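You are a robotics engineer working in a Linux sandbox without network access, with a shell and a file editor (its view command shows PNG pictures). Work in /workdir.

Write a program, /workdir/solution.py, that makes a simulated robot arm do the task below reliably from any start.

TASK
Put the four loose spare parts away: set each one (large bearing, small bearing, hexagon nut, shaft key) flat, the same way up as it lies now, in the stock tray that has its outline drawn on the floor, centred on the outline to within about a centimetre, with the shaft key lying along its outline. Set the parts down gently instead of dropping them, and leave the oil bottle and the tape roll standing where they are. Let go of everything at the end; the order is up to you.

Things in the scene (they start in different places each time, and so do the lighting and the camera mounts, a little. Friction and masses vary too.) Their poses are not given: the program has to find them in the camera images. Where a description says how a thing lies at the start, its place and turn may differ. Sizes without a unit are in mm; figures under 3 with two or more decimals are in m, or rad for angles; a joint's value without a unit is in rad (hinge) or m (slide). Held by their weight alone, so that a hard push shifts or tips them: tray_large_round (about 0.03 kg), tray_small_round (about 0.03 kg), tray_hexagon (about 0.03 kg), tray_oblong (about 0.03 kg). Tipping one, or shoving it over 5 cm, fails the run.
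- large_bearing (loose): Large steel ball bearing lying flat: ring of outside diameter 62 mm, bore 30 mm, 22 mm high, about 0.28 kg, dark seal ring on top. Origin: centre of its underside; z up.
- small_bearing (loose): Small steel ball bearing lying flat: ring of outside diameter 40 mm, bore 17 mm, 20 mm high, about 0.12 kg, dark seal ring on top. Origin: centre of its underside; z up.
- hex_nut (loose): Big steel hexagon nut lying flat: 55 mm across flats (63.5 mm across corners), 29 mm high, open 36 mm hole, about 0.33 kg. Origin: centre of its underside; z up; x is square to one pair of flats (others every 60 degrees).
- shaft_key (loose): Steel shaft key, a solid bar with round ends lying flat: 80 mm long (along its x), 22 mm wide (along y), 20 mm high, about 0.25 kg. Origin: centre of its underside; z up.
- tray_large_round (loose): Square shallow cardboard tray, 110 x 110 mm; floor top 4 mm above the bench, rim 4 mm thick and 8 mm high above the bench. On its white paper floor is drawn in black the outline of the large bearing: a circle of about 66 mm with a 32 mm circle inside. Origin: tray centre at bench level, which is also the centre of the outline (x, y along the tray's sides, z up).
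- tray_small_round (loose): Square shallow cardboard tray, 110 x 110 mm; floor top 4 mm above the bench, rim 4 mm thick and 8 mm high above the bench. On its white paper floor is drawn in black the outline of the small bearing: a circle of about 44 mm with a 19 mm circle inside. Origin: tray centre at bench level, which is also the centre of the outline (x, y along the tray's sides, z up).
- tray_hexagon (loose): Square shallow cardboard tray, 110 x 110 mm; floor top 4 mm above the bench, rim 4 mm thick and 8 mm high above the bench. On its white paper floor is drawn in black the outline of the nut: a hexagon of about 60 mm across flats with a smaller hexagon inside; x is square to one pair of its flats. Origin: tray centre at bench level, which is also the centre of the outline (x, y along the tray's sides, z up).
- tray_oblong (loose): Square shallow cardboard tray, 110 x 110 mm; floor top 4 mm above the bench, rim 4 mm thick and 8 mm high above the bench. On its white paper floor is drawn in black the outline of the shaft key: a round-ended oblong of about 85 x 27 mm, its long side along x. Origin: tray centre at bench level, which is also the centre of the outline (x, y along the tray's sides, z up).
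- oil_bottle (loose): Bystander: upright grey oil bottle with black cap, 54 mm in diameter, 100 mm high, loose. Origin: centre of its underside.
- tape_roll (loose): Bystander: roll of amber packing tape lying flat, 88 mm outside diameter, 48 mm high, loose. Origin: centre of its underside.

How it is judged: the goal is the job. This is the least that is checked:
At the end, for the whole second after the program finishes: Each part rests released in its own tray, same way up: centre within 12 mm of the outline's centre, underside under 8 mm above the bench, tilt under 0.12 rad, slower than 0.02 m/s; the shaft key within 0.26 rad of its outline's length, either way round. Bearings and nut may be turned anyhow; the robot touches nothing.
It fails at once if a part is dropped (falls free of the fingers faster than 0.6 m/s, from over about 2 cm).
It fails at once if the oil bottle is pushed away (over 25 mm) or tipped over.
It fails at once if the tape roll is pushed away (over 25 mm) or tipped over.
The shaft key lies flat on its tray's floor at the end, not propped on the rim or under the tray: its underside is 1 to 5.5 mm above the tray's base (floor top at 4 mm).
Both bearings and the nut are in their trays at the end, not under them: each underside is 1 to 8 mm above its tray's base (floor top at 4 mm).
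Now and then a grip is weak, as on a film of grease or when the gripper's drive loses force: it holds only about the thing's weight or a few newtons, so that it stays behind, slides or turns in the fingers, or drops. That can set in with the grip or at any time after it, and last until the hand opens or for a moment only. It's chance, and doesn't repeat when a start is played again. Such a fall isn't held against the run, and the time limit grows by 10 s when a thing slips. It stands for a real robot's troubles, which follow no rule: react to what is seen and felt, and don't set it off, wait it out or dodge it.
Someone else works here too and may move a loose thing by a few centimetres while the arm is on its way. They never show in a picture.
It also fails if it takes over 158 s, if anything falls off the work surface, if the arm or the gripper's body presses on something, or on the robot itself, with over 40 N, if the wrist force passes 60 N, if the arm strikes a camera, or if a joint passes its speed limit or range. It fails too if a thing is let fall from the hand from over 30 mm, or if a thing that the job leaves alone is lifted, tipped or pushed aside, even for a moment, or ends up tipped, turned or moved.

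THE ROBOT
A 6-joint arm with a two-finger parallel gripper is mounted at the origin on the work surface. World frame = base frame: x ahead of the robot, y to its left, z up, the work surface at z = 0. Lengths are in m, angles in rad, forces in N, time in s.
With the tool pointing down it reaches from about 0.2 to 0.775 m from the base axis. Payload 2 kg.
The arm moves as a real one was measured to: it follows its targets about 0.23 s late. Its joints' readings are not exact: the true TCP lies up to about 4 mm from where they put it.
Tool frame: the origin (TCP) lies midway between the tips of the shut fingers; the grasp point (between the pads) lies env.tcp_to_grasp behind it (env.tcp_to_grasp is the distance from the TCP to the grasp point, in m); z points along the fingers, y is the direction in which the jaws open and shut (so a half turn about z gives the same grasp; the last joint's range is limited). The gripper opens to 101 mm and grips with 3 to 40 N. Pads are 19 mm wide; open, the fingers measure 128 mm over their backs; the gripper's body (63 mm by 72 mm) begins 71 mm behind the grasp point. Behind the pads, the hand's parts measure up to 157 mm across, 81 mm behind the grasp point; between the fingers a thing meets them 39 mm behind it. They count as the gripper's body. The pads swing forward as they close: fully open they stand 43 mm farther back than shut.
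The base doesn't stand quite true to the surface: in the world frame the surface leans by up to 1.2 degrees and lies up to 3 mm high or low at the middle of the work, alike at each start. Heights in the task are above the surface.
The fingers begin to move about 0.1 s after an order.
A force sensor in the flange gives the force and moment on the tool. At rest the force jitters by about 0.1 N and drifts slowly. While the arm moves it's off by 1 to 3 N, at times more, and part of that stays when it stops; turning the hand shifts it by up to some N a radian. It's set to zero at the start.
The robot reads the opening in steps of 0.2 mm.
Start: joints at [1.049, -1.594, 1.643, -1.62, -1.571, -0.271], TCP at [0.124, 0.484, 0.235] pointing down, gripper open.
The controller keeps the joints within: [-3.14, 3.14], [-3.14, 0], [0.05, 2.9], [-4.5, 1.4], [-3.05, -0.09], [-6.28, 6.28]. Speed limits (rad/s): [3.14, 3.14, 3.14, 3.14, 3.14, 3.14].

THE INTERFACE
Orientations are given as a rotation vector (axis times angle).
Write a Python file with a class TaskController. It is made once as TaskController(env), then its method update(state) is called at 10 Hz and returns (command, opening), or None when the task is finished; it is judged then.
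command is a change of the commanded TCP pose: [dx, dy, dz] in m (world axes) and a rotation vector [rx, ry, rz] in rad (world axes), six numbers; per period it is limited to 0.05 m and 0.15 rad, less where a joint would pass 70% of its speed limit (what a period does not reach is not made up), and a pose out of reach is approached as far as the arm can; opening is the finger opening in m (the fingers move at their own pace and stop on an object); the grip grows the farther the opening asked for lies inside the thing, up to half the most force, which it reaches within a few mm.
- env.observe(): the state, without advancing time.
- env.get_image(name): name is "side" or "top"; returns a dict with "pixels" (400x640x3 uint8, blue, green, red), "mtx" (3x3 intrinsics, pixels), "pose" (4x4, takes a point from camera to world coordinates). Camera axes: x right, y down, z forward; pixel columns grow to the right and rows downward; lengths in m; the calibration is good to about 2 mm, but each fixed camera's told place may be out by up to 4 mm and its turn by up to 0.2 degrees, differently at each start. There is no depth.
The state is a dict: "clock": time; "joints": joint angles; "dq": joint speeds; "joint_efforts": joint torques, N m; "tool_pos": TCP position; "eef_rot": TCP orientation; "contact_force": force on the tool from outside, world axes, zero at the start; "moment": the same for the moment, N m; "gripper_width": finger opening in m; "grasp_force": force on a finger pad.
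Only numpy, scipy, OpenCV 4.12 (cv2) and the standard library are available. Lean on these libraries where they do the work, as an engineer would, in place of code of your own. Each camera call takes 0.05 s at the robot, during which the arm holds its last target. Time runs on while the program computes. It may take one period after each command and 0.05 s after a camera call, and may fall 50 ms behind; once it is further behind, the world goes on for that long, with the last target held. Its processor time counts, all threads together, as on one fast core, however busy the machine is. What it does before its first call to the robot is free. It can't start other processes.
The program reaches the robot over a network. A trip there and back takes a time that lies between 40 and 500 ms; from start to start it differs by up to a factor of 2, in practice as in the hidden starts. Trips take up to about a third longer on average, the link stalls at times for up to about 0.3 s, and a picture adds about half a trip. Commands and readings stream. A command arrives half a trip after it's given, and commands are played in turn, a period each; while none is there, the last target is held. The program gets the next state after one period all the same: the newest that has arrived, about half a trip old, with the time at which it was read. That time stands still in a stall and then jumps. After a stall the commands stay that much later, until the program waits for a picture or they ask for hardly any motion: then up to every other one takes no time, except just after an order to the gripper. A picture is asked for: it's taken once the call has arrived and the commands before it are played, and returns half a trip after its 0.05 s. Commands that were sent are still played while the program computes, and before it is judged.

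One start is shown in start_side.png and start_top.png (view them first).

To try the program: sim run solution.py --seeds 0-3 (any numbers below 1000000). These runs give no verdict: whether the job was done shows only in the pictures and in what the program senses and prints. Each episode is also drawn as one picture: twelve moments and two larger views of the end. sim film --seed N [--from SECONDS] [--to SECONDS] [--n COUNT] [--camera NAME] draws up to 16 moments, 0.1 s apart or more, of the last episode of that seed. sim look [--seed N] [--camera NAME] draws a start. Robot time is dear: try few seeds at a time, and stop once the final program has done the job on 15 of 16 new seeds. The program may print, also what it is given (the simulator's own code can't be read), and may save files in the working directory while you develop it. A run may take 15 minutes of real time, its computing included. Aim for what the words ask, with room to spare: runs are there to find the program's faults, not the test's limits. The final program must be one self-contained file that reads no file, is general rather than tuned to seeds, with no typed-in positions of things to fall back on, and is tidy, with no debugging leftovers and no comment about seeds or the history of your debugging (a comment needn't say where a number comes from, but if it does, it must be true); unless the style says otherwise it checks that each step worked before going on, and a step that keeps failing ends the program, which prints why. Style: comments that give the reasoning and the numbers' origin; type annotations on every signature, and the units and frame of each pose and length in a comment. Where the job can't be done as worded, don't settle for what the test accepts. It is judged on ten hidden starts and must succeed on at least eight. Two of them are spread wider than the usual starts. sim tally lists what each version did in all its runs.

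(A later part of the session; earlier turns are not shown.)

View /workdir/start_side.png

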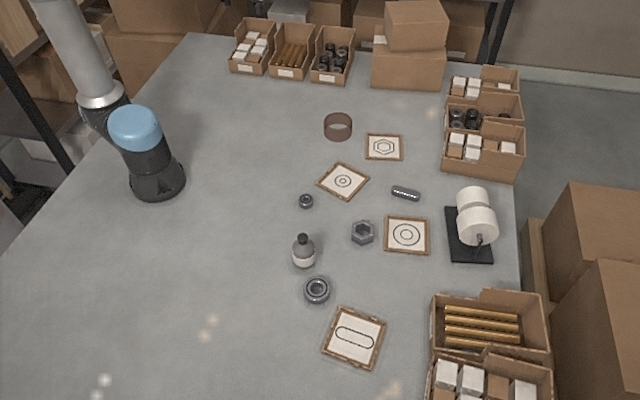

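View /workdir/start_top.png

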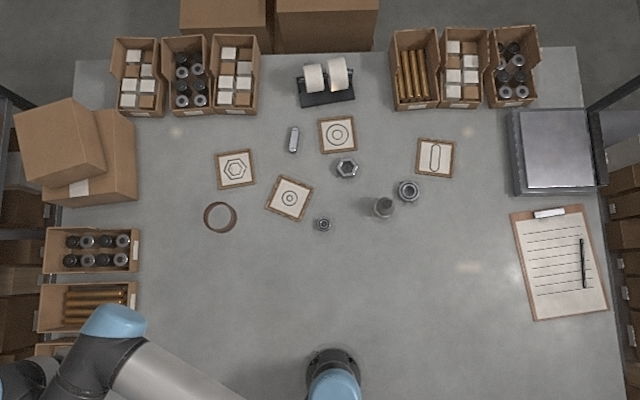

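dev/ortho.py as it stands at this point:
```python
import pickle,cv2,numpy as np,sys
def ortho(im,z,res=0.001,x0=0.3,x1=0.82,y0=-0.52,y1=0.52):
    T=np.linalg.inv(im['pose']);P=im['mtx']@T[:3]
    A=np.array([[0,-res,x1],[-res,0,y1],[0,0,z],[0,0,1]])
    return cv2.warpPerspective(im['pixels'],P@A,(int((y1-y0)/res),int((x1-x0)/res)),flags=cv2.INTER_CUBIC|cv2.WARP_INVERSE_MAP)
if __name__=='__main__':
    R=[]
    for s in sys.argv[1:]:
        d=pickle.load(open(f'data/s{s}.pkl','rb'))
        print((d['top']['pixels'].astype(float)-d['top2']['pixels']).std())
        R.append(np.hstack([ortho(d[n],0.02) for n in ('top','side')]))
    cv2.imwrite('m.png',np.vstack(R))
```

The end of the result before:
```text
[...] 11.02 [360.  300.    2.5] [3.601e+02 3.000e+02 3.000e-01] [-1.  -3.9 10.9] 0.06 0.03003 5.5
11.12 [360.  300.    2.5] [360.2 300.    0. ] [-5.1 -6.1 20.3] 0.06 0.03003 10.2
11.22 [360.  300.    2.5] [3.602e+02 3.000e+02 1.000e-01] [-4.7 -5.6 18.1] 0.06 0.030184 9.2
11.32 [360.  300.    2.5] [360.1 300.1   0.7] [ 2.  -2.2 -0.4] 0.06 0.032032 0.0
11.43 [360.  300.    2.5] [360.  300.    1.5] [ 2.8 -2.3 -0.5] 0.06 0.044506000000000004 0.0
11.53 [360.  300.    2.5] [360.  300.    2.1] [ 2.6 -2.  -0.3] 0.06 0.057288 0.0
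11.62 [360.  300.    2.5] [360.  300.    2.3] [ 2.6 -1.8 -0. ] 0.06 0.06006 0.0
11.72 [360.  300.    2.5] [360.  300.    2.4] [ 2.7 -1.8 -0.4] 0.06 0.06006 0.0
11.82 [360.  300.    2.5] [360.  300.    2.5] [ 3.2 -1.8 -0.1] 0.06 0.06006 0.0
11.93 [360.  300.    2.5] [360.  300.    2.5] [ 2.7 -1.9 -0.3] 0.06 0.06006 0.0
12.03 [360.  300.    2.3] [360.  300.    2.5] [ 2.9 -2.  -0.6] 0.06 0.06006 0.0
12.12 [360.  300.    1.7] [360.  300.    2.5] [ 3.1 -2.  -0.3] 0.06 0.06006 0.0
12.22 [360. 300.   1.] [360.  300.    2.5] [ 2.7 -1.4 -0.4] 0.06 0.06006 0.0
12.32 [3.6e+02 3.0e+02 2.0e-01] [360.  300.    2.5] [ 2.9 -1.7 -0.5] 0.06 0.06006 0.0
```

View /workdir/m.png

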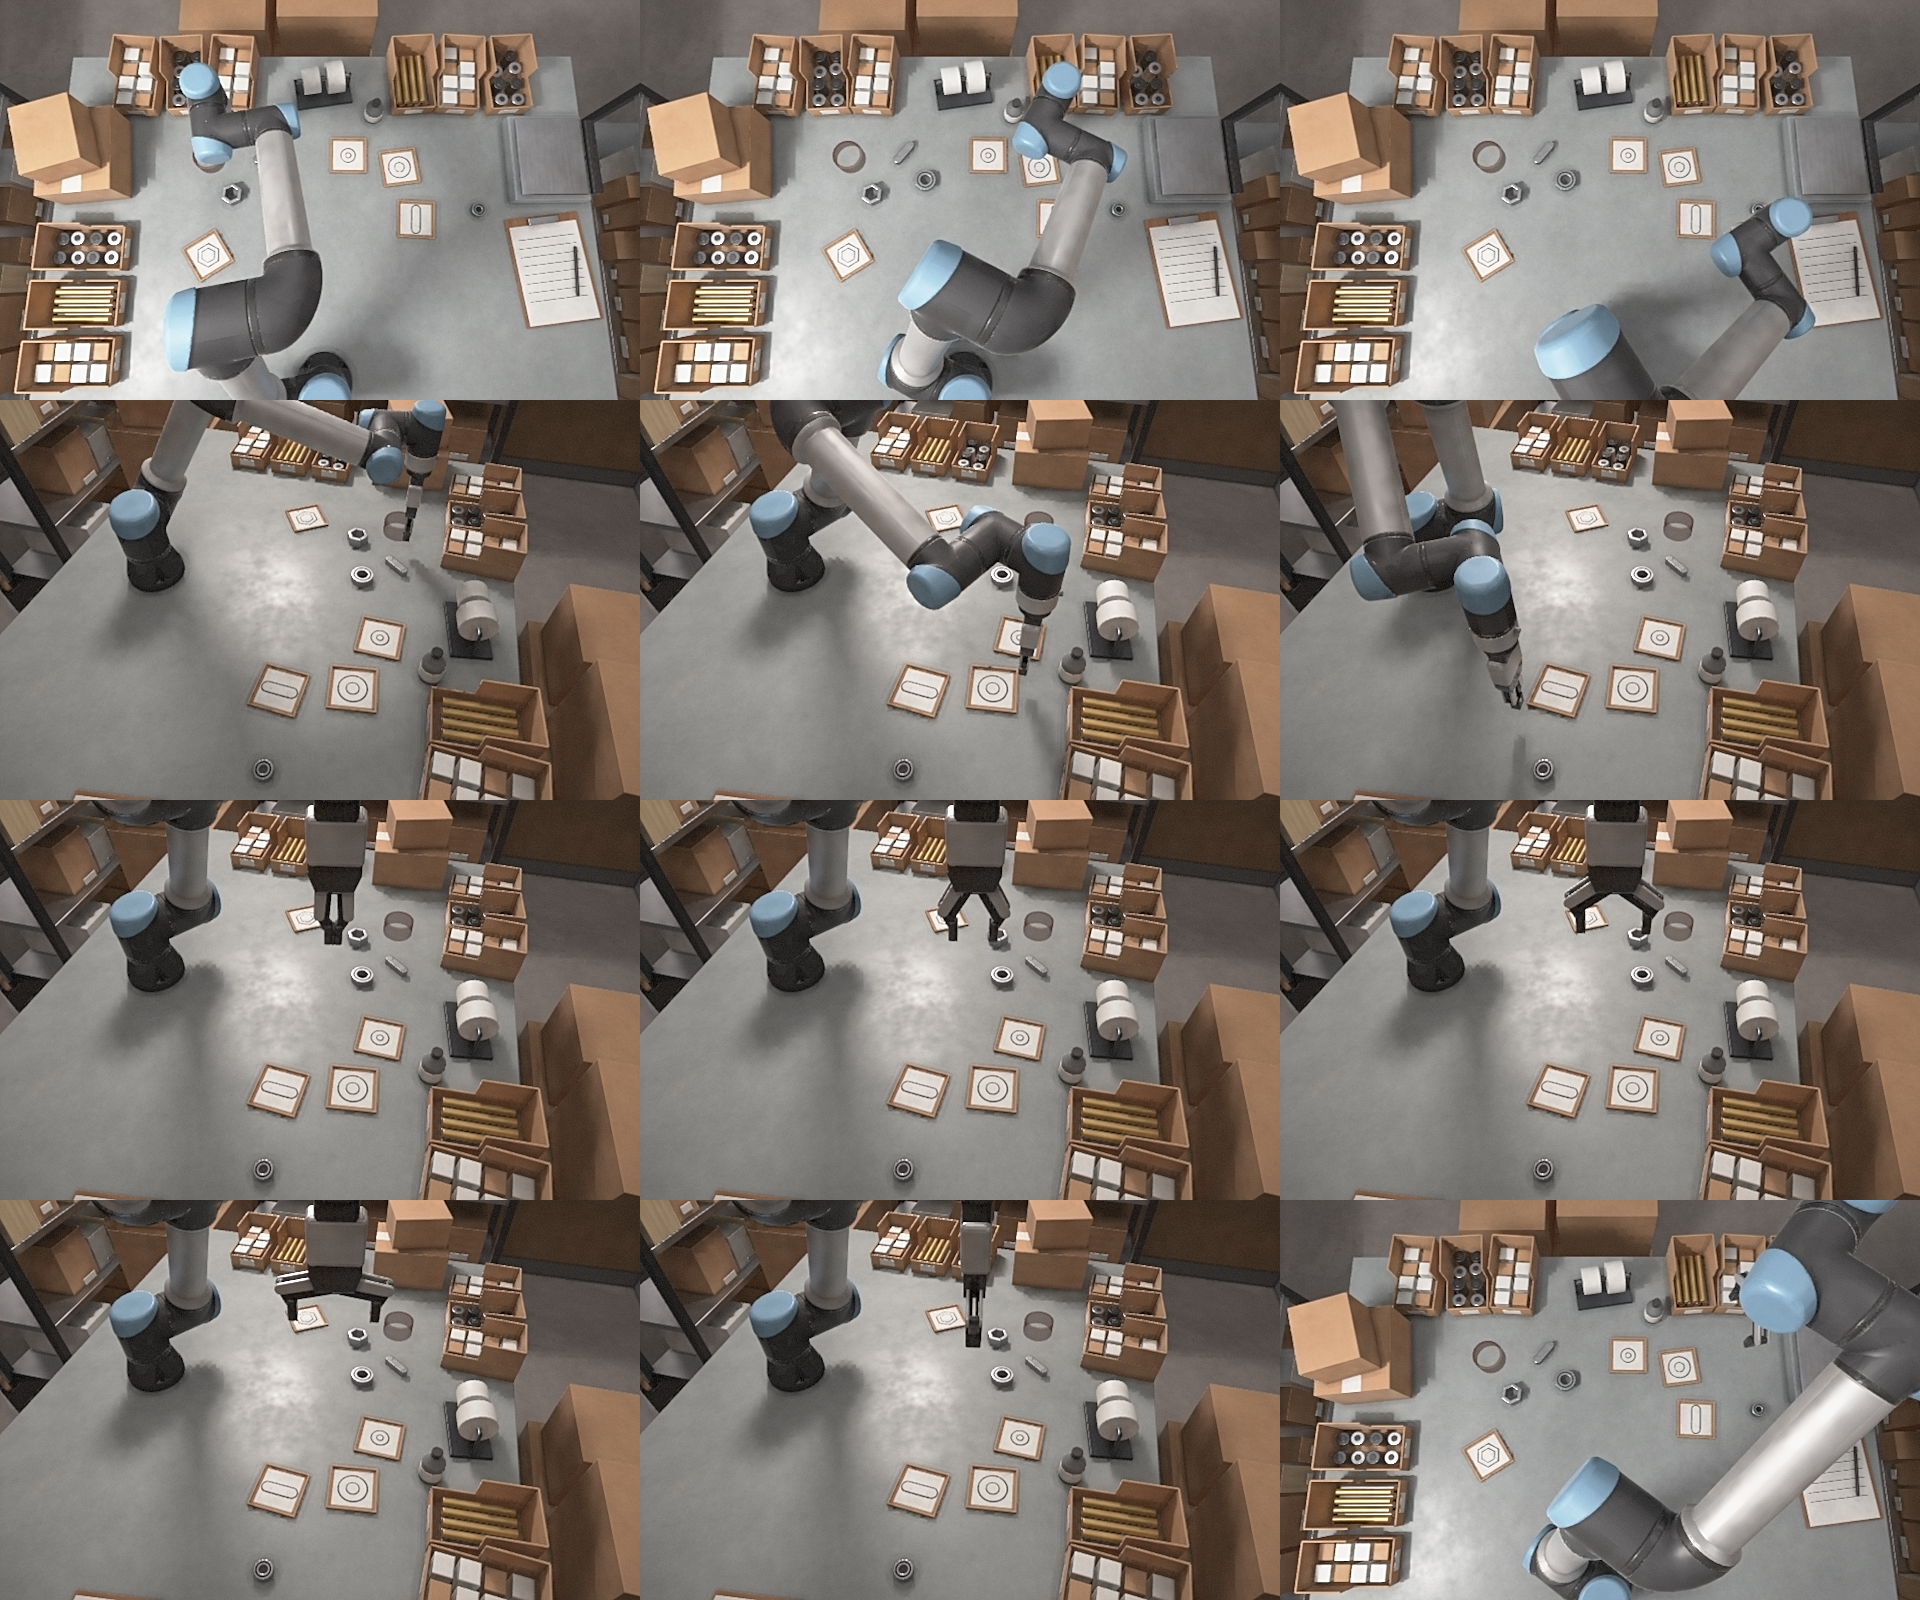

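```bash
cd /workdir; cat > dev/p3.py <<'E'
from ortho import *
L,I=pickle.load(open('data/probe.pkl','rb'))
for a,b in zip(L,L[1:]):
    if b['grasp_force']>0.05 or a['grasp_force']>0.05: print('%.2f'%a['clock'],round(a['cmd'][2]*1e3,1),(a['tool_pos']*1e3).round(1),a['contact_force'][2].round(1),round(a['gripper_width'],3))
def crop(s,cam,x,y,z,h=0.075):
    d=pickle.load(open(f'data/s{s}.pkl','rb'))
    o=ortho(d[cam],z,h/200,x-h,x+h+1e-6,y-h,y+h+1e-6)[:400,:400].copy()
    for k in np.arange(-h,h,0.01): cv2.line(o,(int(200+k/h*200),0),(int(200+k/h*200),8),(0,0,255))
    return o
P=[(1,.648,.112,.022),(1,.495,.13,.02),(1,.445,.21,.029),(1,.535,.248,.02),(1,.45,-.265,.004)]
rows=[np.hstack([crop(s,c,x,y,z) for s,x,y,z in P]) for c in('top','side')]
def raw(s,u,v):
    d=pickle.load(open(f'data/s{s}.pkl','rb'));return cv2.resize(d['side']['pixels'][v-25:v+25,u-25:u+25],(400,400),interpolation=cv2.INTER_CUBIC)
rows.append(np.hstack([raw(1,357,246),crop(1,'side',.58,-.12,.05),crop(1,'top',.58,-.12,.05),crop(7,'top',.55,.14,.048),crop(0,'top',.36,.3,.004)]))
cv2.imwrite('m.png',np.vstack(rows))
E
python3 dev/p3.py
```

View /workdir/m.png

```text
6.72 1.5 [360. 300.   4.] 0.4 -0.0
6.83 1.0 [360.  300.    3.5] 0.4 -0.0
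6.92 0.5 [360.  300.1   3. ] 2.4 0.0
7.02 4.5 [360.1 300.1   2.7] 5.5 0.0
7.12 4.5 [360.3 300.1   2.3] 10.7 0.0
7.22 4.5 [360.3 300.1   2. ] 15.2 0.0
7.33 4.5 [360.3 300.1   2. ] 12.5 0.0
7.42 4.5 [360.1 300.1   2.8] 2.0 0.002
10.82 -1.5 [360.  300.    1.1] 0.4 0.03
10.93 2.5 [360.  300.    0.5] 2.6 0.03
11.02 2.5 [3.601e+02 3.000e+02 3.000e-01] 10.9 0.03
11.12 2.5 [360.2 300.    0. ] 20.3 0.03
11.22 2.5 [3.602e+02 3.000e+02 1.000e-01] 18.1 0.03
15.82 -14.0 [360.  300.  -11.5] -0.2 0.06
15.92 -14.5 [360.  300.  -11.9] 2.4 0.06
16.02 -10.5 [360.1 300.1 -12.2] 15.1 0.06
16.12 -10.5 [360.3 300.2 -12.3] 22.7 0.06
16.23 -10.5 [360.5 300.3 -12.5] 32.7 0.06
16.32 -10.5 [360.5 300.3 -12.4] 28.3 0.06
16.40 -10.5 [360.4 300.3 -12.1] 5.0 0.06
20.12 -24.0 [360.  300.  -21.5] 0.5 0.08
20.23 -20.0 [360. 300. -22.] 5.4 0.08
20.32 -11.6 [360.2 300.1 -22.1] 14.0 0.08
20.43 12.0 [360.3 300.2 -22.3] 23.0 0.08
20.52 46.1 [360.4 300.2 -22.3] 19.0 0.08
29.12 -4.5 [660.  250.   -1.2] 0.6 -0.0
29.23 -0.5 [660.  250.   -1.6] 5.2 0.0
29.32 2.9 [660.1 250.   -1.7] 11.4 0.0
29.43 12.1 [660.1 250.   -1.7] 16.7 0.0
29.52 24.8 [660.1 250.   -1.8] 22.3 0.0
29.62 37.4 [660.1 250.1  -1.9] 27.4 0.0
29.73 46.6 [660.  250.   -1.7] 13.4 0.0
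38.11 7.0 [ 660.  -200.     9.5] 0.5 -0.0
38.21 11.0 [ 660.1 -200.     9.2] 4.5 0.0
38.30 13.6 [ 660.2 -200.1    9. ] 7.4 0.0
38.41 20.8 [ 660.3 -200.1    8.8] 11.6 0.0
38.51 30.5 [ 660.4 -200.1    8.9] 9.2 0.0
48.38 -2.5 [ 3.8e+02 -3.5e+02  2.0e-01] 0.7 -0.0
48.48 1.5 [ 3.800e+02 -3.501e+02 -1.000e-01] 11.4 0.0
48.58 4.7 [ 3.800e+02 -3.501e+02 -2.000e-01] 22.4 0.0
48.67 13.6 [ 3.800e+02 -3.502e+02 -3.000e-01] 33.1 0.0
48.77 25.8 [ 3.801e+02 -3.503e+02 -3.000e-01] 38.1 0.0
48.87 37.9 [ 3.800e+02 -3.501e+02 -1.000e-01] 8.8 0.0
```

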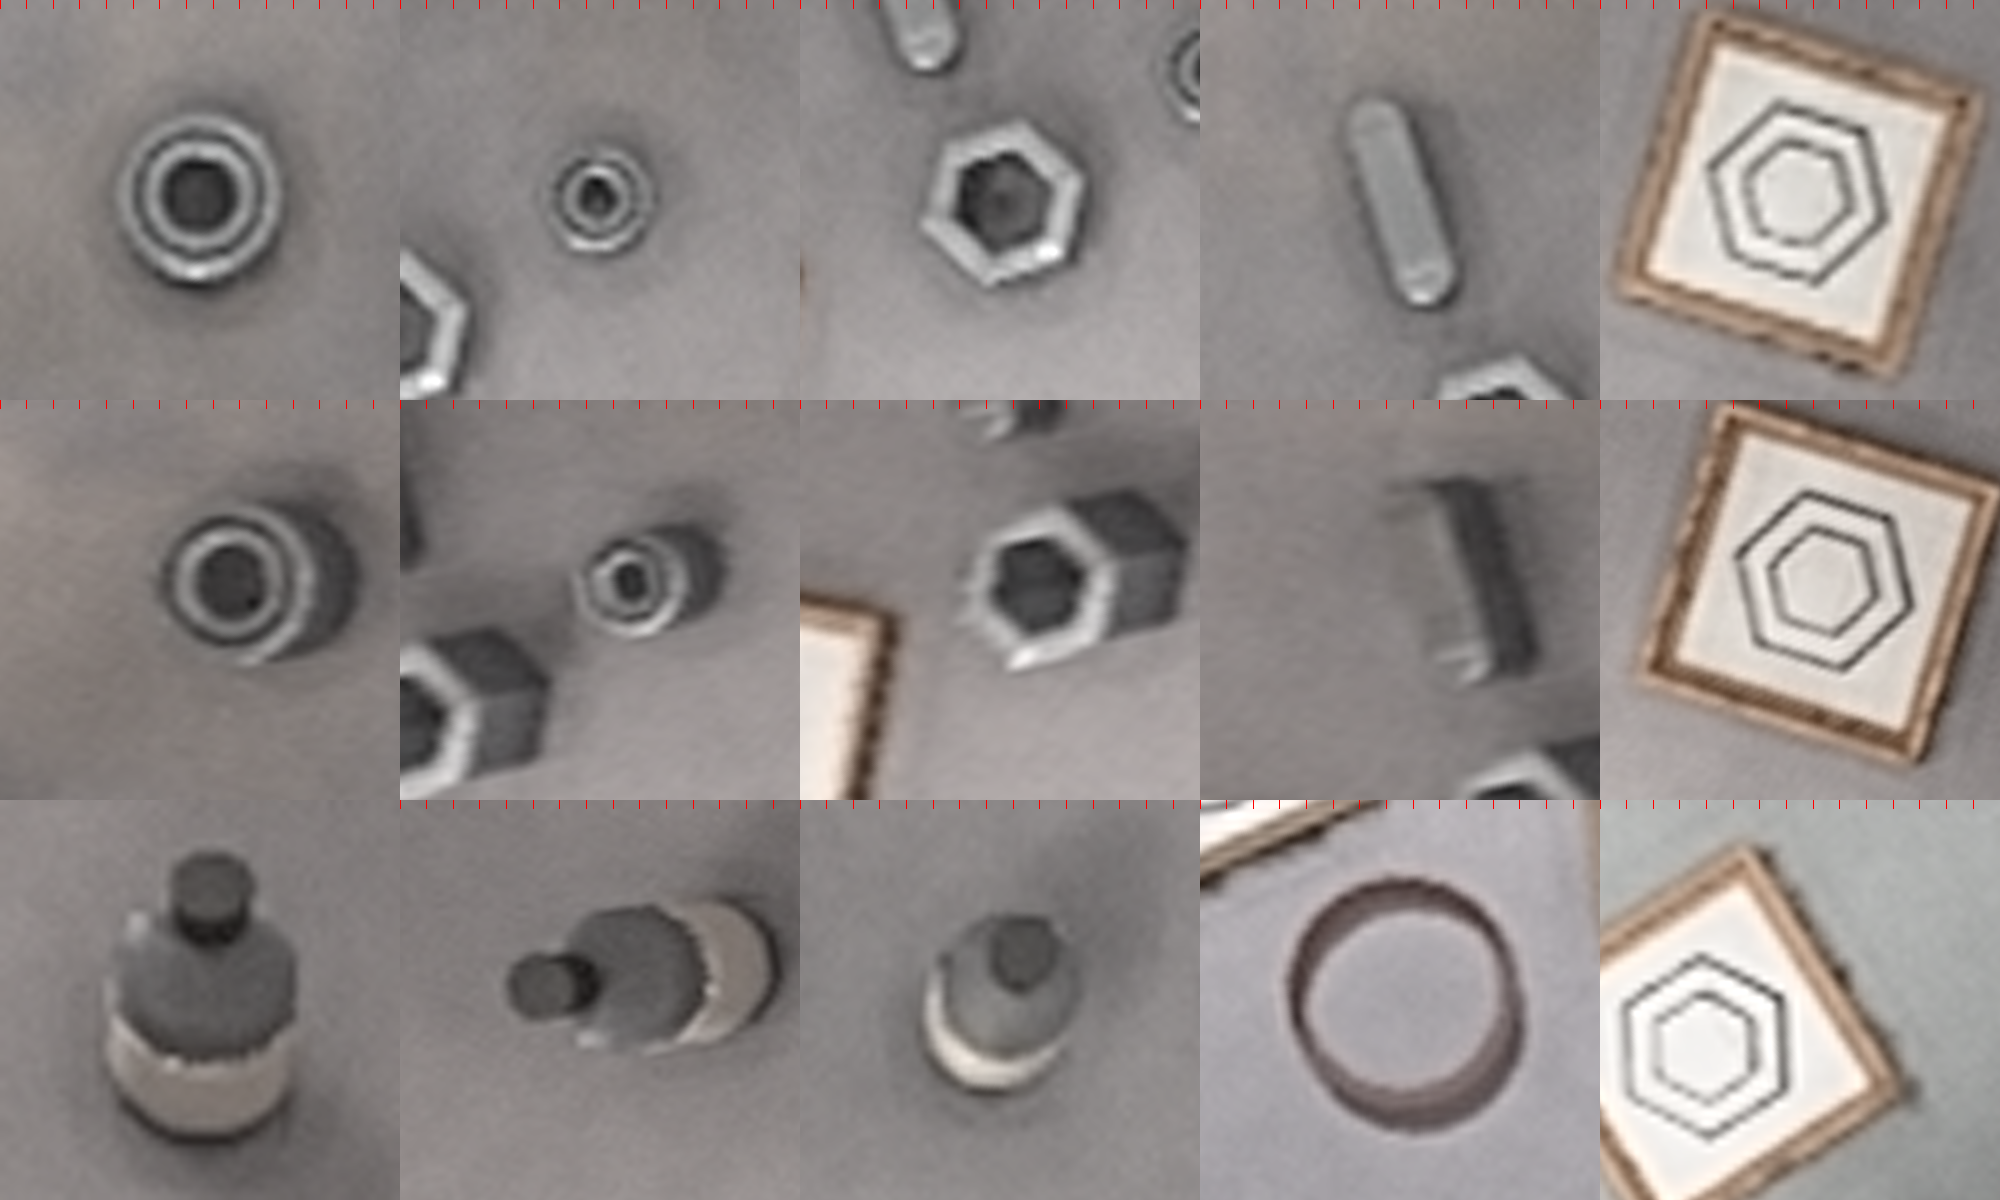

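```bash
cd /workdir; cat > dev/vision.py <<'E'
from __future__ import annotations

from dataclasses import dataclass, replace
from typing import Any, Generator, Iterable, NamedTuple, Sequence

import cv2
import numpy as np
from scipy.ndimage import maximum_filter
from scipy.optimize import least_squares
from scipy.spatial.transform import Rotation

Array = np.ndarray
MM = 0.001  # m

# ----------------------------------------------------------------------------------------------
# Plane geometry
# ----------------------------------------------------------------------------------------------


def turn(xy: Array, yaw: float | Array) -> Array:
    """Points or vectors (..., 2) turned about z by yaw (rad); unit and frame are the caller's."""
    c, s = np.cos(yaw), np.sin(yaw)
    return np.stack([c * xy[..., 0] - s * xy[..., 1], s * xy[..., 0] + c * xy[..., 1]], axis=-1)


def wrap(angle: float, period: float) -> float:
    """The smallest turn (rad) that equals angle for a shape of that period (0: round)."""
    return (angle + period / 2) % period - period / 2 if period else 0.0


def distance(a: Array, b: Array) -> float:
    """Level distance (m) between two poses or points given in one frame."""
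    return float(np.hypot(a[0] - b[0], a[1] - b[1]))


def resample(corners: Array) -> Array:
    """Points about 1 mm apart along a closed polygon (m, own frame, anticlockwise)."""
    loop = np.vstack([corners, corners[:1]])
    run = np.r_[0.0, np.cumsum(np.linalg.norm(np.diff(loop, axis=0), axis=1))]
    at = np.linspace(0.0, run[-1], round(run[-1] / MM), endpoint=False)
    return np.column_stack([np.interp(at, run, loop[:, k]) for k in range(2)])


def polygon(sides: int, across_flats: float) -> Array:
    """Regular polygon (m, own frame) with a flat square to x."""
    corner = np.array([across_flats / 2 / np.cos(np.pi / sides), 0.0])
    return resample(turn(corner, (2 * np.arange(sides) + 1) * np.pi / sides))


def circle(diameter: float) -> Array:
    """Circle (m, own frame)."""
    return polygon(64, diameter)


def oblong(length: float, width: float) -> Array:
    """Round-ended bar along x (m, own frame)."""
    end = turn(np.array([width / 2, 0.0]), np.linspace(-np.pi / 2, np.pi / 2, 24))
    end[:, 0] += (length - width) / 2
    return resample(np.vstack([end, -end]))


# ----------------------------------------------------------------------------------------------
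# The things. Sizes are the task's; those of seals, paper, cap, label and the tape's wall were
# read off rectified camera pictures.
# ----------------------------------------------------------------------------------------------

ALL, NEAR, FAR = 0, 1, -1  # which half of a contour the camera sees


class Contour(NamedTuple):
    """A level, closed edge of a thing."""

    points: Array  # m, the thing's frame
    z: float  # m above the thing's underside
    contrast: float  # +1 lighter outside, -1 lighter inside, 0 either; in between for "mostly"
    half: int = ALL


@dataclass(frozen=True, eq=False)
class Thing:
    """What is known of a thing beforehand."""

    name: str
    footprint: Array  # m, the thing's frame
    height: float  # m
    period: float  # rad about z after which it looks the same; 0 if round
    contours: tuple[Contour, ...]

    @property
    def width(self) -> float:
        """Its smallest level size (m), which is the one the jaws close on."""
        return 2 * float(np.linalg.norm(self.footprint, axis=1).min())


def steel_part(name: str, footprint: Array, height: float, period: float,
               marks: Iterable[tuple[Array, float]] = ()) -> Thing:
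    """A prism (m, rad) whose top face bears marks: (points in its own frame, contrast).

    Steel mirrors the room, so the top is only mostly lighter than what lies round it, while the
    upright wall is darker than the bench.
    """
    contours = [Contour(footprint, height, -0.5), Contour(footprint, 0.0, 0.7, NEAR)]
    contours += [Contour(points, height, contrast) for points, contrast in marks]
    return Thing(name, footprint, height, period, tuple(contours))


TRAY_SIDE, TRAY_FLOOR, TRAY_RIM, RIM_WIDTH = 110 * MM, 4 * MM, 8 * MM, 4 * MM  # m


def stock_tray(name: str, period: float, lines: Iterable[Array]) -> Thing:
    """A tray (period in rad) with black lines (m, own frame) on its 90 mm sheet of paper.

    A pixel covers about 3 mm, so a thin line shows as two opposite edges 2.5 mm to either side.
    """
    contours = [Contour(polygon(4, 90 * MM), TRAY_FLOOR, -1.0)]
    contours += [Contour(line + side * 2.5 * MM * normals(line), TRAY_FLOOR, side)
                 for line in lines for side in (-1.0, 1.0)]
    return Thing(name, polygon(4, TRAY_SIDE), TRAY_RIM, period, tuple(contours))


def normals(points: Array) -> Array:
    """Outward unit normals of a closed anticlockwise contour, in the contour's frame."""
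    along = np.roll(points, -1, axis=0) - np.roll(points, 1, axis=0)
    return turn(along, -np.pi / 2) / np.linalg.norm(along, axis=1, keepdims=True)


LARGE_BEARING = steel_part("large bearing", circle(62 * MM), 22 * MM, 0.0,
                           [(circle(30 * MM), 1), (circle(42 * MM), -1), (circle(51 * MM), 1)])
SMALL_BEARING = steel_part("small bearing", circle(40 * MM), 20 * MM, 0.0,
                           [(circle(17 * MM), 1), (circle(25 * MM), -1), (circle(33 * MM), 1)])
NUT = steel_part("hexagon nut", polygon(6, 55 * MM), 29 * MM, np.pi / 3, [(polygon(6, 36 * MM), 1)])
KEY = steel_part("shaft key", oblong(80 * MM, 22 * MM), 20 * MM, np.pi)
BOTTLE = Thing("oil bottle", circle(54 * MM), 100 * MM, 0.0, (
    Contour(circle(54 * MM), 60 * MM, 0.7, FAR),  # shoulder
    Contour(circle(26 * MM), 100 * MM, 1.0, FAR), Contour(circle(26 * MM), 84 * MM, 1.0, NEAR),  # cap
    Contour(circle(54 * MM), 42 * MM, 1.0, NEAR), Contour(circle(54 * MM), 8 * MM, -1.0, NEAR)))  # label
TAPE = Thing("tape roll", circle(88 * MM), 48 * MM, 0.0, (
    Contour(circle(88 * MM), 48 * MM, 1.0, FAR), Contour(circle(88 * MM), 0.0, 1.0, NEAR),
    Contour(circle(80 * MM), 48 * MM, -1.0, NEAR), Contour(circle(80 * MM), 0.0, -1.0, FAR)))
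TRAY_OF = {
    NUT: stock_tray("hexagon tray", np.pi, [polygon(6, 60 * MM), polygon(6, 38 * MM)]),
    KEY: stock_tray("oblong tray", np.pi, [oblong(85 * MM, 27 * MM)]),
    LARGE_BEARING: stock_tray("large round tray", np.pi / 2, [circle(66 * MM), circle(32 * MM)]),
    SMALL_BEARING: stock_tray("small round tray", np.pi / 2, [circle(44 * MM), circle(19 * MM)]),
}
PARTS, TRAYS, BYSTANDERS = tuple(TRAY_OF), tuple(TRAY_OF.values()), (BOTTLE, TAPE)
THINGS = TRAYS + BYSTANDERS + PARTS

# ----------------------------------------------------------------------------------------------
# Seeing
# ----------------------------------------------------------------------------------------------


class Sighting(NamedTuple):
    """Where a thing's contours fit a picture."""

    pose: Array  # x, y (m), yaw (rad), world frame
    score: float  # about 0 on bare bench, about 1 for a clean fit


class View:
    """One picture, in which things are found by the direction of their edges."""

    def __init__(self, pixels: Array, intrinsics: Array, pose: Array) -> None:
        """pixels: BGR; intrinsics in pixels; pose: 4x4, camera to world, m."""
        # Weighting blue darkens cardboard and amber tape against both paper and bench.
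        self.grey = pixels.astype(np.float32) @ np.float32([0.5, 0.4, 0.1])
        self.eye = pose[:3, 3]  # m, world
        self.projection = intrinsics @ np.linalg.inv(pose)[:3]

    def project(self, points: Array) -> Array:
        """Pixel columns and rows of points (..., 3) (m, world)."""
        image = points @ self.projection[:, :3].T + self.projection[:, 3]
        return image[..., :2] / image[..., 2:]

    def edges(self, centre: Array, z: float, cells: int, cell: float) -> Array:
        """Edge field on the level plane z round centre (m, world), +-cells of size cell (m).

        Channels 0-1 are the gradient, 2-3 the gradient at twice its angle, which ignores its sign.
        Both are scaled by the local contrast so that dull and glaring steel score alike.
        """
        to_world = np.array([[cell, 0, centre[0] - cells * cell], [0, cell, centre[1] - cells * cell],
                             [0, 0, z], [0, 0, 1]])
        flat = cv2.warpPerspective(self.grey, self.projection @ to_world, (2 * cells + 1,) * 2,
                                   flags=cv2.INTER_CUBIC | cv2.WARP_INVERSE_MAP,
                                   borderMode=cv2.BORDER_REPLICATE)
        gx, gy = (cv2.Sobel(flat, cv2.CV_32F, dx, 1 - dx, scale=MM / cell / 8) for dx in (1, 0))
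        energy = gx * gx + gy * gy  # (grey levels per mm) squared
        noise_floor = 1.0  # keeps sensor noise and stains on the bench from being scaled up
        contrast = np.sqrt(2 * cv2.GaussianBlur(energy, (0, 0), 4 * MM / cell) + noise_floor)
        size = np.sqrt(energy) + 1e-6
        return np.dstack([gx, gy, (gx * gx - gy * gy) / size, 2 * gx * gy / size]) / contrast[..., None]

    def template(self, thing: Thing, origin: Array, yaw: float, cell: float) -> Array:
        """The edge field expected of a thing at origin (x, y, z; m, world) and yaw (rad, world).

        It is drawn in cells of size cell (m) on the plane of the thing's first contour.
        """
        plane = origin[2] + thing.contours[0].z
        to_eye = self.eye[:2] - origin[:2]
        spots, values = [], []
        for contour in thing.contours:
            points = turn(contour.points, yaw)
            normal = normals(points)
            seen = contour.half * (normal @ to_eye) >= 0
            nx, ny = normal[seen].T
            scale = (self.eye[2] - plane) / (self.eye[2] - origin[2] - contour.z)
            spots.append(to_eye + (points[seen] - to_eye) * scale)
            signed, either = contour.contrast, 1 - abs(contour.contrast)
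            values.append(np.column_stack([signed * nx, signed * ny,
                                           either * (nx * nx - ny * ny), either * 2 * nx * ny]))
        index = np.round(np.vstack(spots) / cell).astype(int)
        cells = np.abs(index).max()
        field = np.zeros((2 * cells + 1, 2 * cells + 1, 4), np.float32)
        np.add.at(field, (index[:, 1] + cells, index[:, 0] + cells), np.vstack(values) / len(index))
        return field

    def match(self, thing: Thing, origin: Array, yaws: Array, reach: float, cell: float) -> list[Sighting]:
        """The best fits, best first, within +-reach (m) of origin (x, y, z; m, world).

        Places are tried every cell (m), turns at yaws (rad, world).
        """
        templates = [self.template(thing, origin, yaw, cell) for yaw in yaws]
        steps, widest = round(reach / cell), max(len(t) for t in templates) // 2
        field = self.edges(origin, origin[2] + thing.contours[0].z, steps + widest, cell)
        scores = []
        for template in templates:
            inner = slice(widest - len(template) // 2, len(field) - widest + len(template) // 2)
            scores.append(cv2.matchTemplate(field[inner, inner], template, cv2.TM_CCORR))
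        best, best_yaw = np.max(scores, axis=0), yaws[np.argmax(scores, axis=0)]
        peaks = np.argwhere(best == maximum_filter(best, round(30 * MM / cell)))
        found = [Sighting(np.array([origin[0] + (col - steps) * cell, origin[1] + (row - steps) * cell,
                                    best_yaw[row, col]]), float(best[row, col])) for row, col in peaks]
        return sorted(found, key=lambda sighting: -sighting.score)

    def search(self, thing: Thing, origin: Array, reach: float) -> list[Sighting]:
        """Rough fits at any yaw within +-reach (m) of origin (x, y, z; m, world)."""
        yaws = np.arange(0.0, thing.period - 1e-6, np.pi / 15) if thing.period else np.zeros(1)
        return self.match(thing, origin, yaws, reach, 2 * MM)

    def refine(self, thing: Thing, pose: Array, z: float, reach: float) -> Sighting:
        """The best fit within +-reach (m) of pose (m, rad, world), underside at z (m, world)."""
        yaws = pose[2] + (np.linspace(-0.14, 0.14, 9) if thing.period else np.zeros(1))
        return self.match(thing, np.r_[pose[:2], z], yaws, reach, MM)[0]
E
cat > dev/v1.py <<'E'
from vision import *
import pickle,time,sys
from ortho import ortho
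cv2.setNumThreads(1)
from multiprocessing import Pool
def one(s):
    d=pickle.load(open(f'data/s{s}.pkl','rb'))
    V=[View(d[n]['pixels'],d[n]['mtx'],d[n]['pose']) for n in('top','side')]
    t=time.process_time();out=[];res={}
    for th in THINGS:
        c=[f for x in(.3,.5,.7) for y in np.arange(-.5,.51,.2) for f in V[0].search(th,np.array([x,y,0]),.1)[:3]]
        c.sort(key=lambda f:-f.score);r=[]
        for f in c[:6]:
            a=V[0].refine(th,f.pose,0,.003);b=V[1].refine(th,a.pose,0,.012)
            r.append((a,b))
        r.sort(key=lambda q:-(q[0].score+q[1].score))
        a,b=r[0];n=[q for q in r if distance(q[0].pose,a.pose)>.02][0]
        res[th.name]=(a.pose,b.pose,a.score,b.score,n[0].score,n[1].score)
    return res,time.process_time()-t
R=Pool(4).map(one,range(24))
pickle.dump(R,open('data/v1.pkl','wb'))
print([round(r[1],1) for r in R])
for th in THINGS:
    print(th.name)
    q=[r[0][th.name] for r in R]
    for lab,v in (('top',[x[2]*100 for x in q]),('side',[x[3]*100 for x in q]),('2top',[x[4]*100 for x in q]),('2side',[x[5]*100 for x in q]),('dx',[(x[1]-x[0])[0]*1e3 for x in q]),('dy',[(x[1]-x[0])[1]*1e3 for x in q])): print('%6s'%lab,' '.join('%3.0f'%a for a in v))
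rows=[]
for th in THINGS:
    row=[]
    for s in range(24):
        d=pickle.load(open(f'data/s{s}.pkl','rb'));p=R[s][0][th.name][0];h=.063
        o=ortho(d['top'],th.contours[0].z,.0015,p[0]-h,p[0]+h+1e-6,p[1]-h,p[1]+h+1e-6).copy()
        for q in turn(th.footprint,p[2])[::9]:
            o[np.clip(round(42-q[0]/.0015),0,83),np.clip(round(42-q[1]/.0015),0,83)]=(0,0,255)
        row.append(o)
    rows.append(np.hstack(row))
cv2.imwrite('m.png',np.vstack(rows))
E
OMP_NUM_THREADS=1 python3 dev/v1.py
```

View /workdir/m.png

```text
[6.8, 6.8, 6.8, 6.9, 6.8, 6.9, 7.3, 7.3, 6.9, 7.0, 6.9, 7.1, 6.9, 7.0, 7.6, 7.3, 6.8, 6.8, 6.7, 6.8, 6.8, 6.8, 7.3, 7.0]
hexagon tray
   top  87  89  88  86  90  89  89  89  89  90  89  90  89  92  93  88  87  92  88  88  92  90  87  91
  side  70  89  81  74  87  81  79  88  91  90  84  92  94  89  91  84  77  93  88  88  87  72  89  73
  2top  50  47  46  48  50  49  47  48  46  48  49  46  49  48  47  48  48  49  50  51  51  48  43  44
 2side  46  48  50  53  48  47  46  47  47  44  49  43  51  47  50  50  47  47  47  51  50  54  49  49
    dx  -3   4  -1   3   1   0   5  -1  -1  -8  -2   5  -4  -6   1   1   1   4   0   1   2  -3  -1  -6
    dy  -5 -10  -1  -7   0  -1   0   1  -2   0   8   2   2   0  -4  -5  -4  -7   3  -5   1 -12   3  -5
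oblong tray
   top  95  94  93  93  93  96  93  97  93  96  95  93  94  94  93  94  96  94  92  95  94  93  89  91
  side  96  57  95  80  80  99  85  99  85  79  98  71  79  98  97  76  96  77  67  76  96  75  76  91
  2top  52  52  53  54  55  53  55  53  54  57  52  53  53  49  51  51  52  49  52  55  47  52  53  52
 2side  56  54  42  59  57  42  53  46  56  44  57  50  53  46  49  59  50  52  52  51  54  49  48  61
    dx  -4   7   0   1   1   1   4  -1  -1  -7  -1   5  -5  -5   1   1   2   4   0   1   1  -6  -1  -6
    dy  -2 -12   1  -4  -1   0   1   1  -2  -1   6   1  -2   0  -6  -5   1  -7   4  -7   0 -11   1  -1
large round tray
   top  97  95  98 101  97  96 101  95  99  94 100  99 100  97  99  95 100  98  96  97 100  99  98  96
  side  98  92  78  99 100  81  98  89 100  84 100  95 100  82  93 103  95  81 100  82  83  90  94 100
  2top  47  51  52  50  54  51  52  55  51  52  54  52  52  53  52  49  51  53  51  52  55  51  49  52
 2side  49  45  51  50  53  48  55  55  47  49  53  48  51  54  45  53  59  48  45  52  46  48  49  57
    dx  -5   4  -1   2   3   0   3   0   0  -8  -1   5  -4  -5   1  -1   3   5   1   2   4  -4  -1  -3
    dy  -1  -9  -4   1   0  -2   3   0  -4  -3   6   1  -1  -2  -9  -1  -3 -10   4  -8  -8 -11   0   1
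small round tray
   top  99  96  96  99  98  97  98  98  99  95  97  99 100 100  99  97  97  97 100  98  99  97  97  96
  side  99  94 102  91  94  81  87  84  85  89 104  85 102  84 102  98  93  86  99  91 101 104  81  87
  2top  43  44  40  39  45  41  46  46  47  45  41  48  47  48  47  40  44  49  46  44  47  46  41  43
 2side  48  46  45  50  43  47  40  45  50  49  48  48  50  46  49  51  38  51  49  43  52  37  47  43
    dx  -4   5   0   3   2   1   5   0  -1  -9  -1   5  -2  -5   2   0   2   4   0   1   2  -6  -1  -6
    dy  -1 -11   2  -3  -1   0  -1  -1  -8   0   5   0  -2  -2  -6  -3  -1  -9   2  -5  -3  -6  -1  -3
oil bottle
   top  68  76  67  67  70  72  63  63  78  72  66  73  75  65  70  64  61  66  54  65  54  61  47  60
  side  56  63  58  53  52  56  57  58  51  39  48  79  58  44  46  61  54  47  54  66  58  58  56  57
  2top  46  38  36  34  34  43  27  38  33  39  38  36  35  38  36  45  36  27  41  36  34  40  27  37
 2side  25  28  29  29  31  16  25  31  21  34  26  27  28  22  25  15  23  27  28  26  22  29  28  26
    dx  -7   2  -3  -1  -2  -1   1  -2  -3 -11  -4   2  -8  -7   1  -2  -1   2  -3  -2   0  -7  -4  -6
    dy   4  -6   5   5   3   5   8   6  -2   5  10   5   4   4  -3   4   2   0   9  -1   2  -2   5   3
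tape roll
   top  73  74  75  75  75  71  75  74  72  75  73  73  74  77  74  75  75  70  71  75  75  72  74  73
  side  63  68  67  65  71  73  61  70  68  65  72  72  72  54  65  68  63  62  72  65  61  67  72  68
  2top  30  32  33  39  27  32  35  34  30  27  38  26  30  27  31  28  28  37  34  29  25  30  36  37
 2side  27  24  20  20  27  13  20  17  21  18  16  25  20  23  20  27  19  25  29  21  26  18  21  21
    dx  -6   1  -2  -2   0  -1   4  -3  -2 -10  -4   1  -7  -7   0  -2   0   3  -3  -3  -1  -8  -4  -7
    dy  -2  -4   8   7   0   2  -2   2  -5  -4   8   5   3   1  -8  -2   5 -11   6   0  -6  -6   6  -3
hexagon nut
   top  70  86  87  73  83  67  76  79  77  89  81  81  83  87  88  79  77  65  85  79  75  72  84  84
  side  79  77 107  74  76  78  91  91  85 101  97  74  93 104  81  71  70  93  87  75  59  66  65  65
  2top  46  44  49  59  48  61  53  56  42  44  54  50  42  50  56  61  46  57  56  55  37  42  52  52
 2side  29  23  23  23  29  31  28  39  34  43  33  33  41  29  26  31  29  28  40  36  51  31  42  25
    dx  -4   6  -1   2   3   2   4   0  -1  -5  -1   6  -3  -6   1   1   3   5  -1   2   4  -3   0  -5
    dy  -5 -12   3  -2  -1  -2   1   1  -5   1   4  -2   0   0  -7  -4   0  -8   2  -8  -9  -9  -1  -2
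shaft key
   top  78  69  92  78  72  85  61  67  66  63  69  88  63  82  76  89  62  76  71  54  85  78  93  94
  side  82  48  98  32  35  91  37  51  43  58  41  77  42  92  40  54  47  98  48  57  69  29  98  91
  2top  86  81  80  60  64  77  65  59  60  66  57  68  63  59  59  65  66  60  79  72  82  65  81  66
 2side  35  25  59  49  33  51  32  45  35  42  41  45  42  44  36  37  43  50  35  35  44  42  30  34
    dx  -4  -4   0   5  -8   2  -7  -9 -12  -1  -9   5  -7  -6   3   2 -10   4  -7   5   3  -4  -1  -3
    dy  -4 -11  -3  -3  11  -1   7  -6   8 -12  -3  -2  12   0 -12  -6 -12  -7   9  -1  -4  -9   0  -1
large bearing
   top  75  81  75  74  79  79  73  80  82  80  73  75  82  78  78  82  71  68  80  78  85  78  84  81
  side  82  73  65  83  72  83  76  77  71  87  69  76  68  88  56  67  70  78  60  76  66  73  82  81
  2top  40  42  41  45  40  43  45  37  48  47  40  47  46  35  44  44  40  41  39  35  43  30  45  40
 2side  27  21  16  36  28  15  42  18  28  17  37  27  30  25  22  24  23  15  39  20  18  16  21  46
    dx  -4   5  -1   0   2   1   4  -1  -1  -6  -2   5  -5  -5   4   0   4   3   0  -1   2  -5  -1  -4
    dy  -3 -11   0  -1  -1   1   1   1  -3  -2   6  -1   0  -1 -11  -4  -1  -5   4  -5  -6  -8   2  -1
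small bearing
   top  64  65  62  62  60  68  62  69  73  61  59  63  70  69  65  71  64  60  58  66  72  67  74  68
  side  72  66  55  70  46  73  75  78  64  52  63  54  54  81  56  73  67  76  71  69  60  58  79  69
  2top  45  45  47  48  49  39  48  42  40  39  46  47  46  50  45  45  46  34  44  35  47  37  47  42
 2side  37  21  16  50  45  26  49  34  36  35  49  43  24  11  15  41  14  42  47  36  17  32  40  52
    dx  -4   6   0   1   1   2   4  -1  -1  -9  -2   6  -5  -6   3   0   2   3   0   0   1  -7  -1  -5
    dy  -1 -11   0  -1  -2  -1   3   2  -5  -1   6   1  -1   1  -9  -1   0  -6   3  -5  -4  -8   2  -1
```

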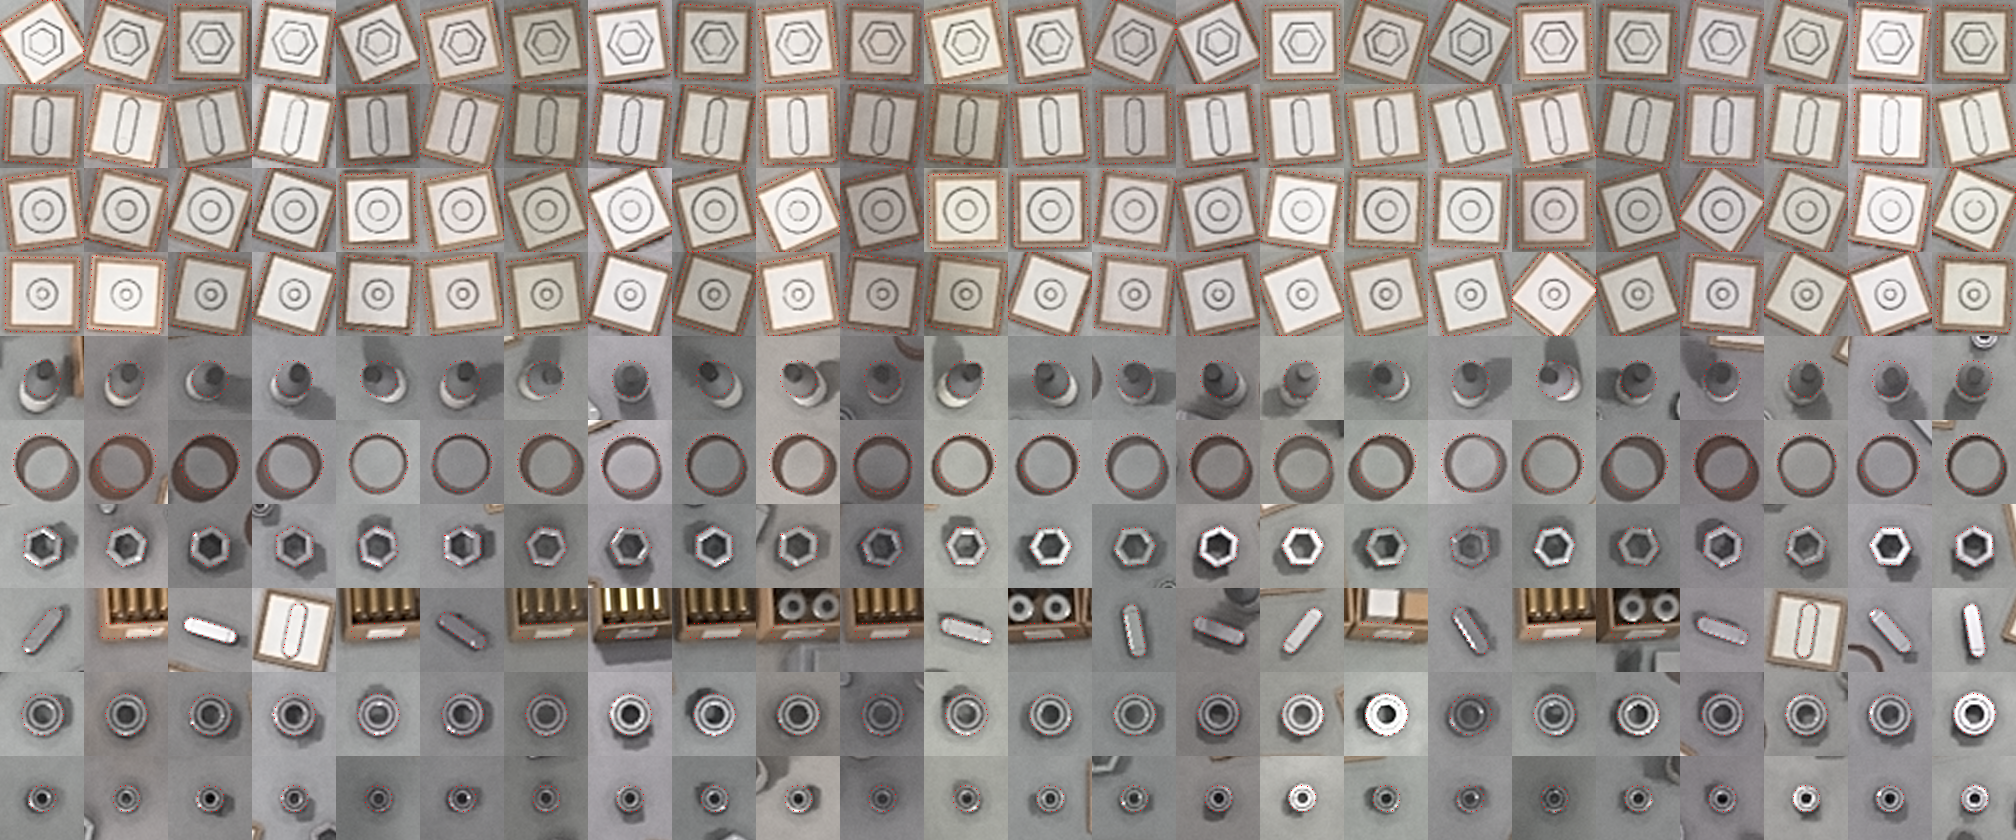

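```bash
cd /workdir; cat > dev/v2.py <<'E'
from vision import *
import pickle,time
from scipy import fft
cv2.setNumThreads(1)
R=pickle.load(open('data/v1.pkl','rb'))
D=[pickle.load(open(f'data/s{s}.pkl','rb')) for s in range(24)]
VV=[[View(d[n]['pixels'],d[n]['mtx'],d[n]['pose']) for n in('top','side')] for d in D]
P=[]
for (r,_),V in zip(R,VV):
    for i,th in enumerate(TRAYS+(NUT,LARGE_BEARING,SMALL_BEARING)):
        z=th.contours[0].z
        uv=[v.project(np.r_[p[:2],z]) for v,p in zip(V,r[th.name])]
        X=cv2.triangulatePoints(V[0].projection,V[1].projection,uv[0],uv[1])[:,0];X=X[:3]/X[3];P.append(np.r_[X-[0,0,z],i])
P=np.array(P);print('plane',np.linalg.lstsq(np.c_[P[:,0]-.55,P[:,1],np.ones(len(P))],P[:,2],rcond=None)[0],[P[P[:,3]==i,2].mean().round(4) for i in range(7)],P.min(0),P.max(0))
def tune(th,idx,ds,zs):
  for k in idx:
    best=[]
    for dd in ds:
      for dz in zs:
        c=th.contours[k];dia=2*np.linalg.norm(c.points[0])+dd*MM
        t=replace(th,contours=(c._replace(points=circle(dia),z=c.z+dz*MM),));sc=0
        for (r,_),V in zip(R,VV):
            off=np.mean([r[x.name][1]-r[x.name][0] for x in TRAYS],0)
            p=r[th.name][0]
            sc+=V[0].refine(t,p,0,.001).score+(V[1].refine(t,p+off,0,.001).score if len(zs)>1 else 0)
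        best.append((round(sc/24,2),round(dia*1e3),round(c.z*1e3+dz)))
    print(th.name,k,sorted(best)[::-1][:4])
tune(BOTTLE,range(5),(-2,0,2),range(-8,13,4));tune(TAPE,range(4),(-4,-2,0,2),(-4,0,4))
tune(SMALL_BEARING,(0,2,3,4),range(-3,4),[0]);tune(LARGE_BEARING,(0,2,3,4),range(-3,4),[0])
for r,_ in R: print([round(distance(r['oil bottle'][0],r[t.name][0])*1e3) for t in PARTS+TRAYS if distance(r['oil bottle'][0],r[t.name][0])<.13],end=' ')
import cProfile
cProfile.run("[VV[0][0].search(KEY,np.array([.5,0,0]),.1) for i in range(10)]",sort='tottime')
E
OMP_NUM_THREADS=1 python3 dev/v2.py | head -36
```

```text
plane [ 0.01134618 -0.00493134 -0.00168994] [np.float64(-0.0017), np.float64(-0.0015), np.float64(-0.0023), np.float64(-0.0022), np.float64(-0.0027), np.float64(-0.0019), np.float64(-0.0013)] [ 0.33234931 -0.45357637 -0.01412777  0.        ] [0.70386977 0.4417962  0.00882004 6.        ]
oil bottle 0 [(1.21, 52, 56), (1.2, 52, 60), (1.14, 54, 56), (1.1, 54, 52)]
oil bottle 1 [(1.49, 24, 100), (1.45, 26, 96), (1.43, 24, 96), (1.32, 28, 96)]
oil bottle 2 [(1.37, 24, 84), (1.35, 26, 84), (1.32, 24, 80), (1.23, 26, 88)]
oil bottle 3 [(1.56, 52, 46), (1.53, 52, 50), (1.52, 54, 50), (1.36, 54, 46)]
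oil bottle 4 [(1.35, 56, 16), (1.3, 54, 12), (1.26, 54, 16), (1.24, 52, 12)]
tape roll 0 [(1.68, 86, 44), (1.65, 84, 48), (1.58, 84, 44), (1.53, 88, 44)]
tape roll 1 [(1.73, 88, 0), (1.67, 90, 4), (1.64, 86, 0), (1.63, 90, 0)]
tape roll 2 [(1.57, 76, 48), (1.55, 76, 44), (1.46, 78, 48), (1.41, 78, 44)]
tape roll 3 [(1.44, 80, 4), (1.38, 78, 4), (1.37, 82, 4), (1.34, 82, 0)]
small bearing 0 [(0.58, 40, 20), (0.56, 41, 20), (0.55, 39, 20), (0.45, 42, 20)]
small bearing 2 [(0.99, 15, 20), (0.97, 14, 20), (0.96, 16, 20), (0.89, 17, 20)]
small bearing 3 [(0.69, 24, 20), (0.68, 25, 20), (0.58, 23, 20), (0.53, 26, 20)]
small bearing 4 [(0.74, 32, 20), (0.7, 33, 20), (0.68, 31, 20), (0.55, 30, 20)]
large bearing 0 [(0.77, 61, 22), (0.76, 60, 22), (0.72, 62, 22), (0.68, 59, 22)]
large bearing 2 [(1.0, 29, 22), (0.99, 30, 22), (0.99, 28, 22), (0.93, 31, 22)]
large bearing 3 [(0.91, 41, 22), (0.87, 40, 22), (0.84, 42, 22), (0.73, 43, 22)]
large bearing 4 [(0.91, 50, 22), (0.87, 51, 22), (0.85, 49, 22), (0.72, 52, 22)]
[] [] [] [] [] [] [] [] [120] [86] [96, 95] [123] [] [] [71] [] [121] [] [] [103, 86] [121, 119] [98] [] [127, 77]          31813 function calls in 0.547 seconds

   Ordered by: internal time

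   ncalls  tottime  percall  cumtime  percall filename:lineno(function)
      150    0.475    0.003    0.475    0.003 {matchTemplate}
      150    0.010    0.000    0.045    0.000 vision.py:194(template)
      150    0.010    0.000    0.010    0.000 {method 'at' of 'numpy.ufunc' objects}
       10    0.006    0.001    0.006    0.001 {method 'argmax' of 'numpy.ndarray' objects}
       10    0.005    0.001    0.546    0.055 vision.py:218(match)
      600    0.005    0.000    0.008    0.000 vision.py:20(turn)
      600    0.004    0.000    0.006    0.000 numeric.py:1219(roll)
       10    0.003    0.000    0.003    0.000 {warpPerspective}
      460    0.003    0.000    0.003    0.000 {method 'reduce' of 'numpy.ufunc' objects}
       20    0.003    0.000    0.003    0.000 {built-in method scipy.ndimage._nd_image.min_or_max_filter1d}
      600    0.002    0.000    0.002    0.000 shape_base.py:380(stack)
       10    0.002    0.000    0.008    0.001 vision.py:176(edges)
      300    0.002    0.000    0.015    0.000 vision.py:121(normals)
```

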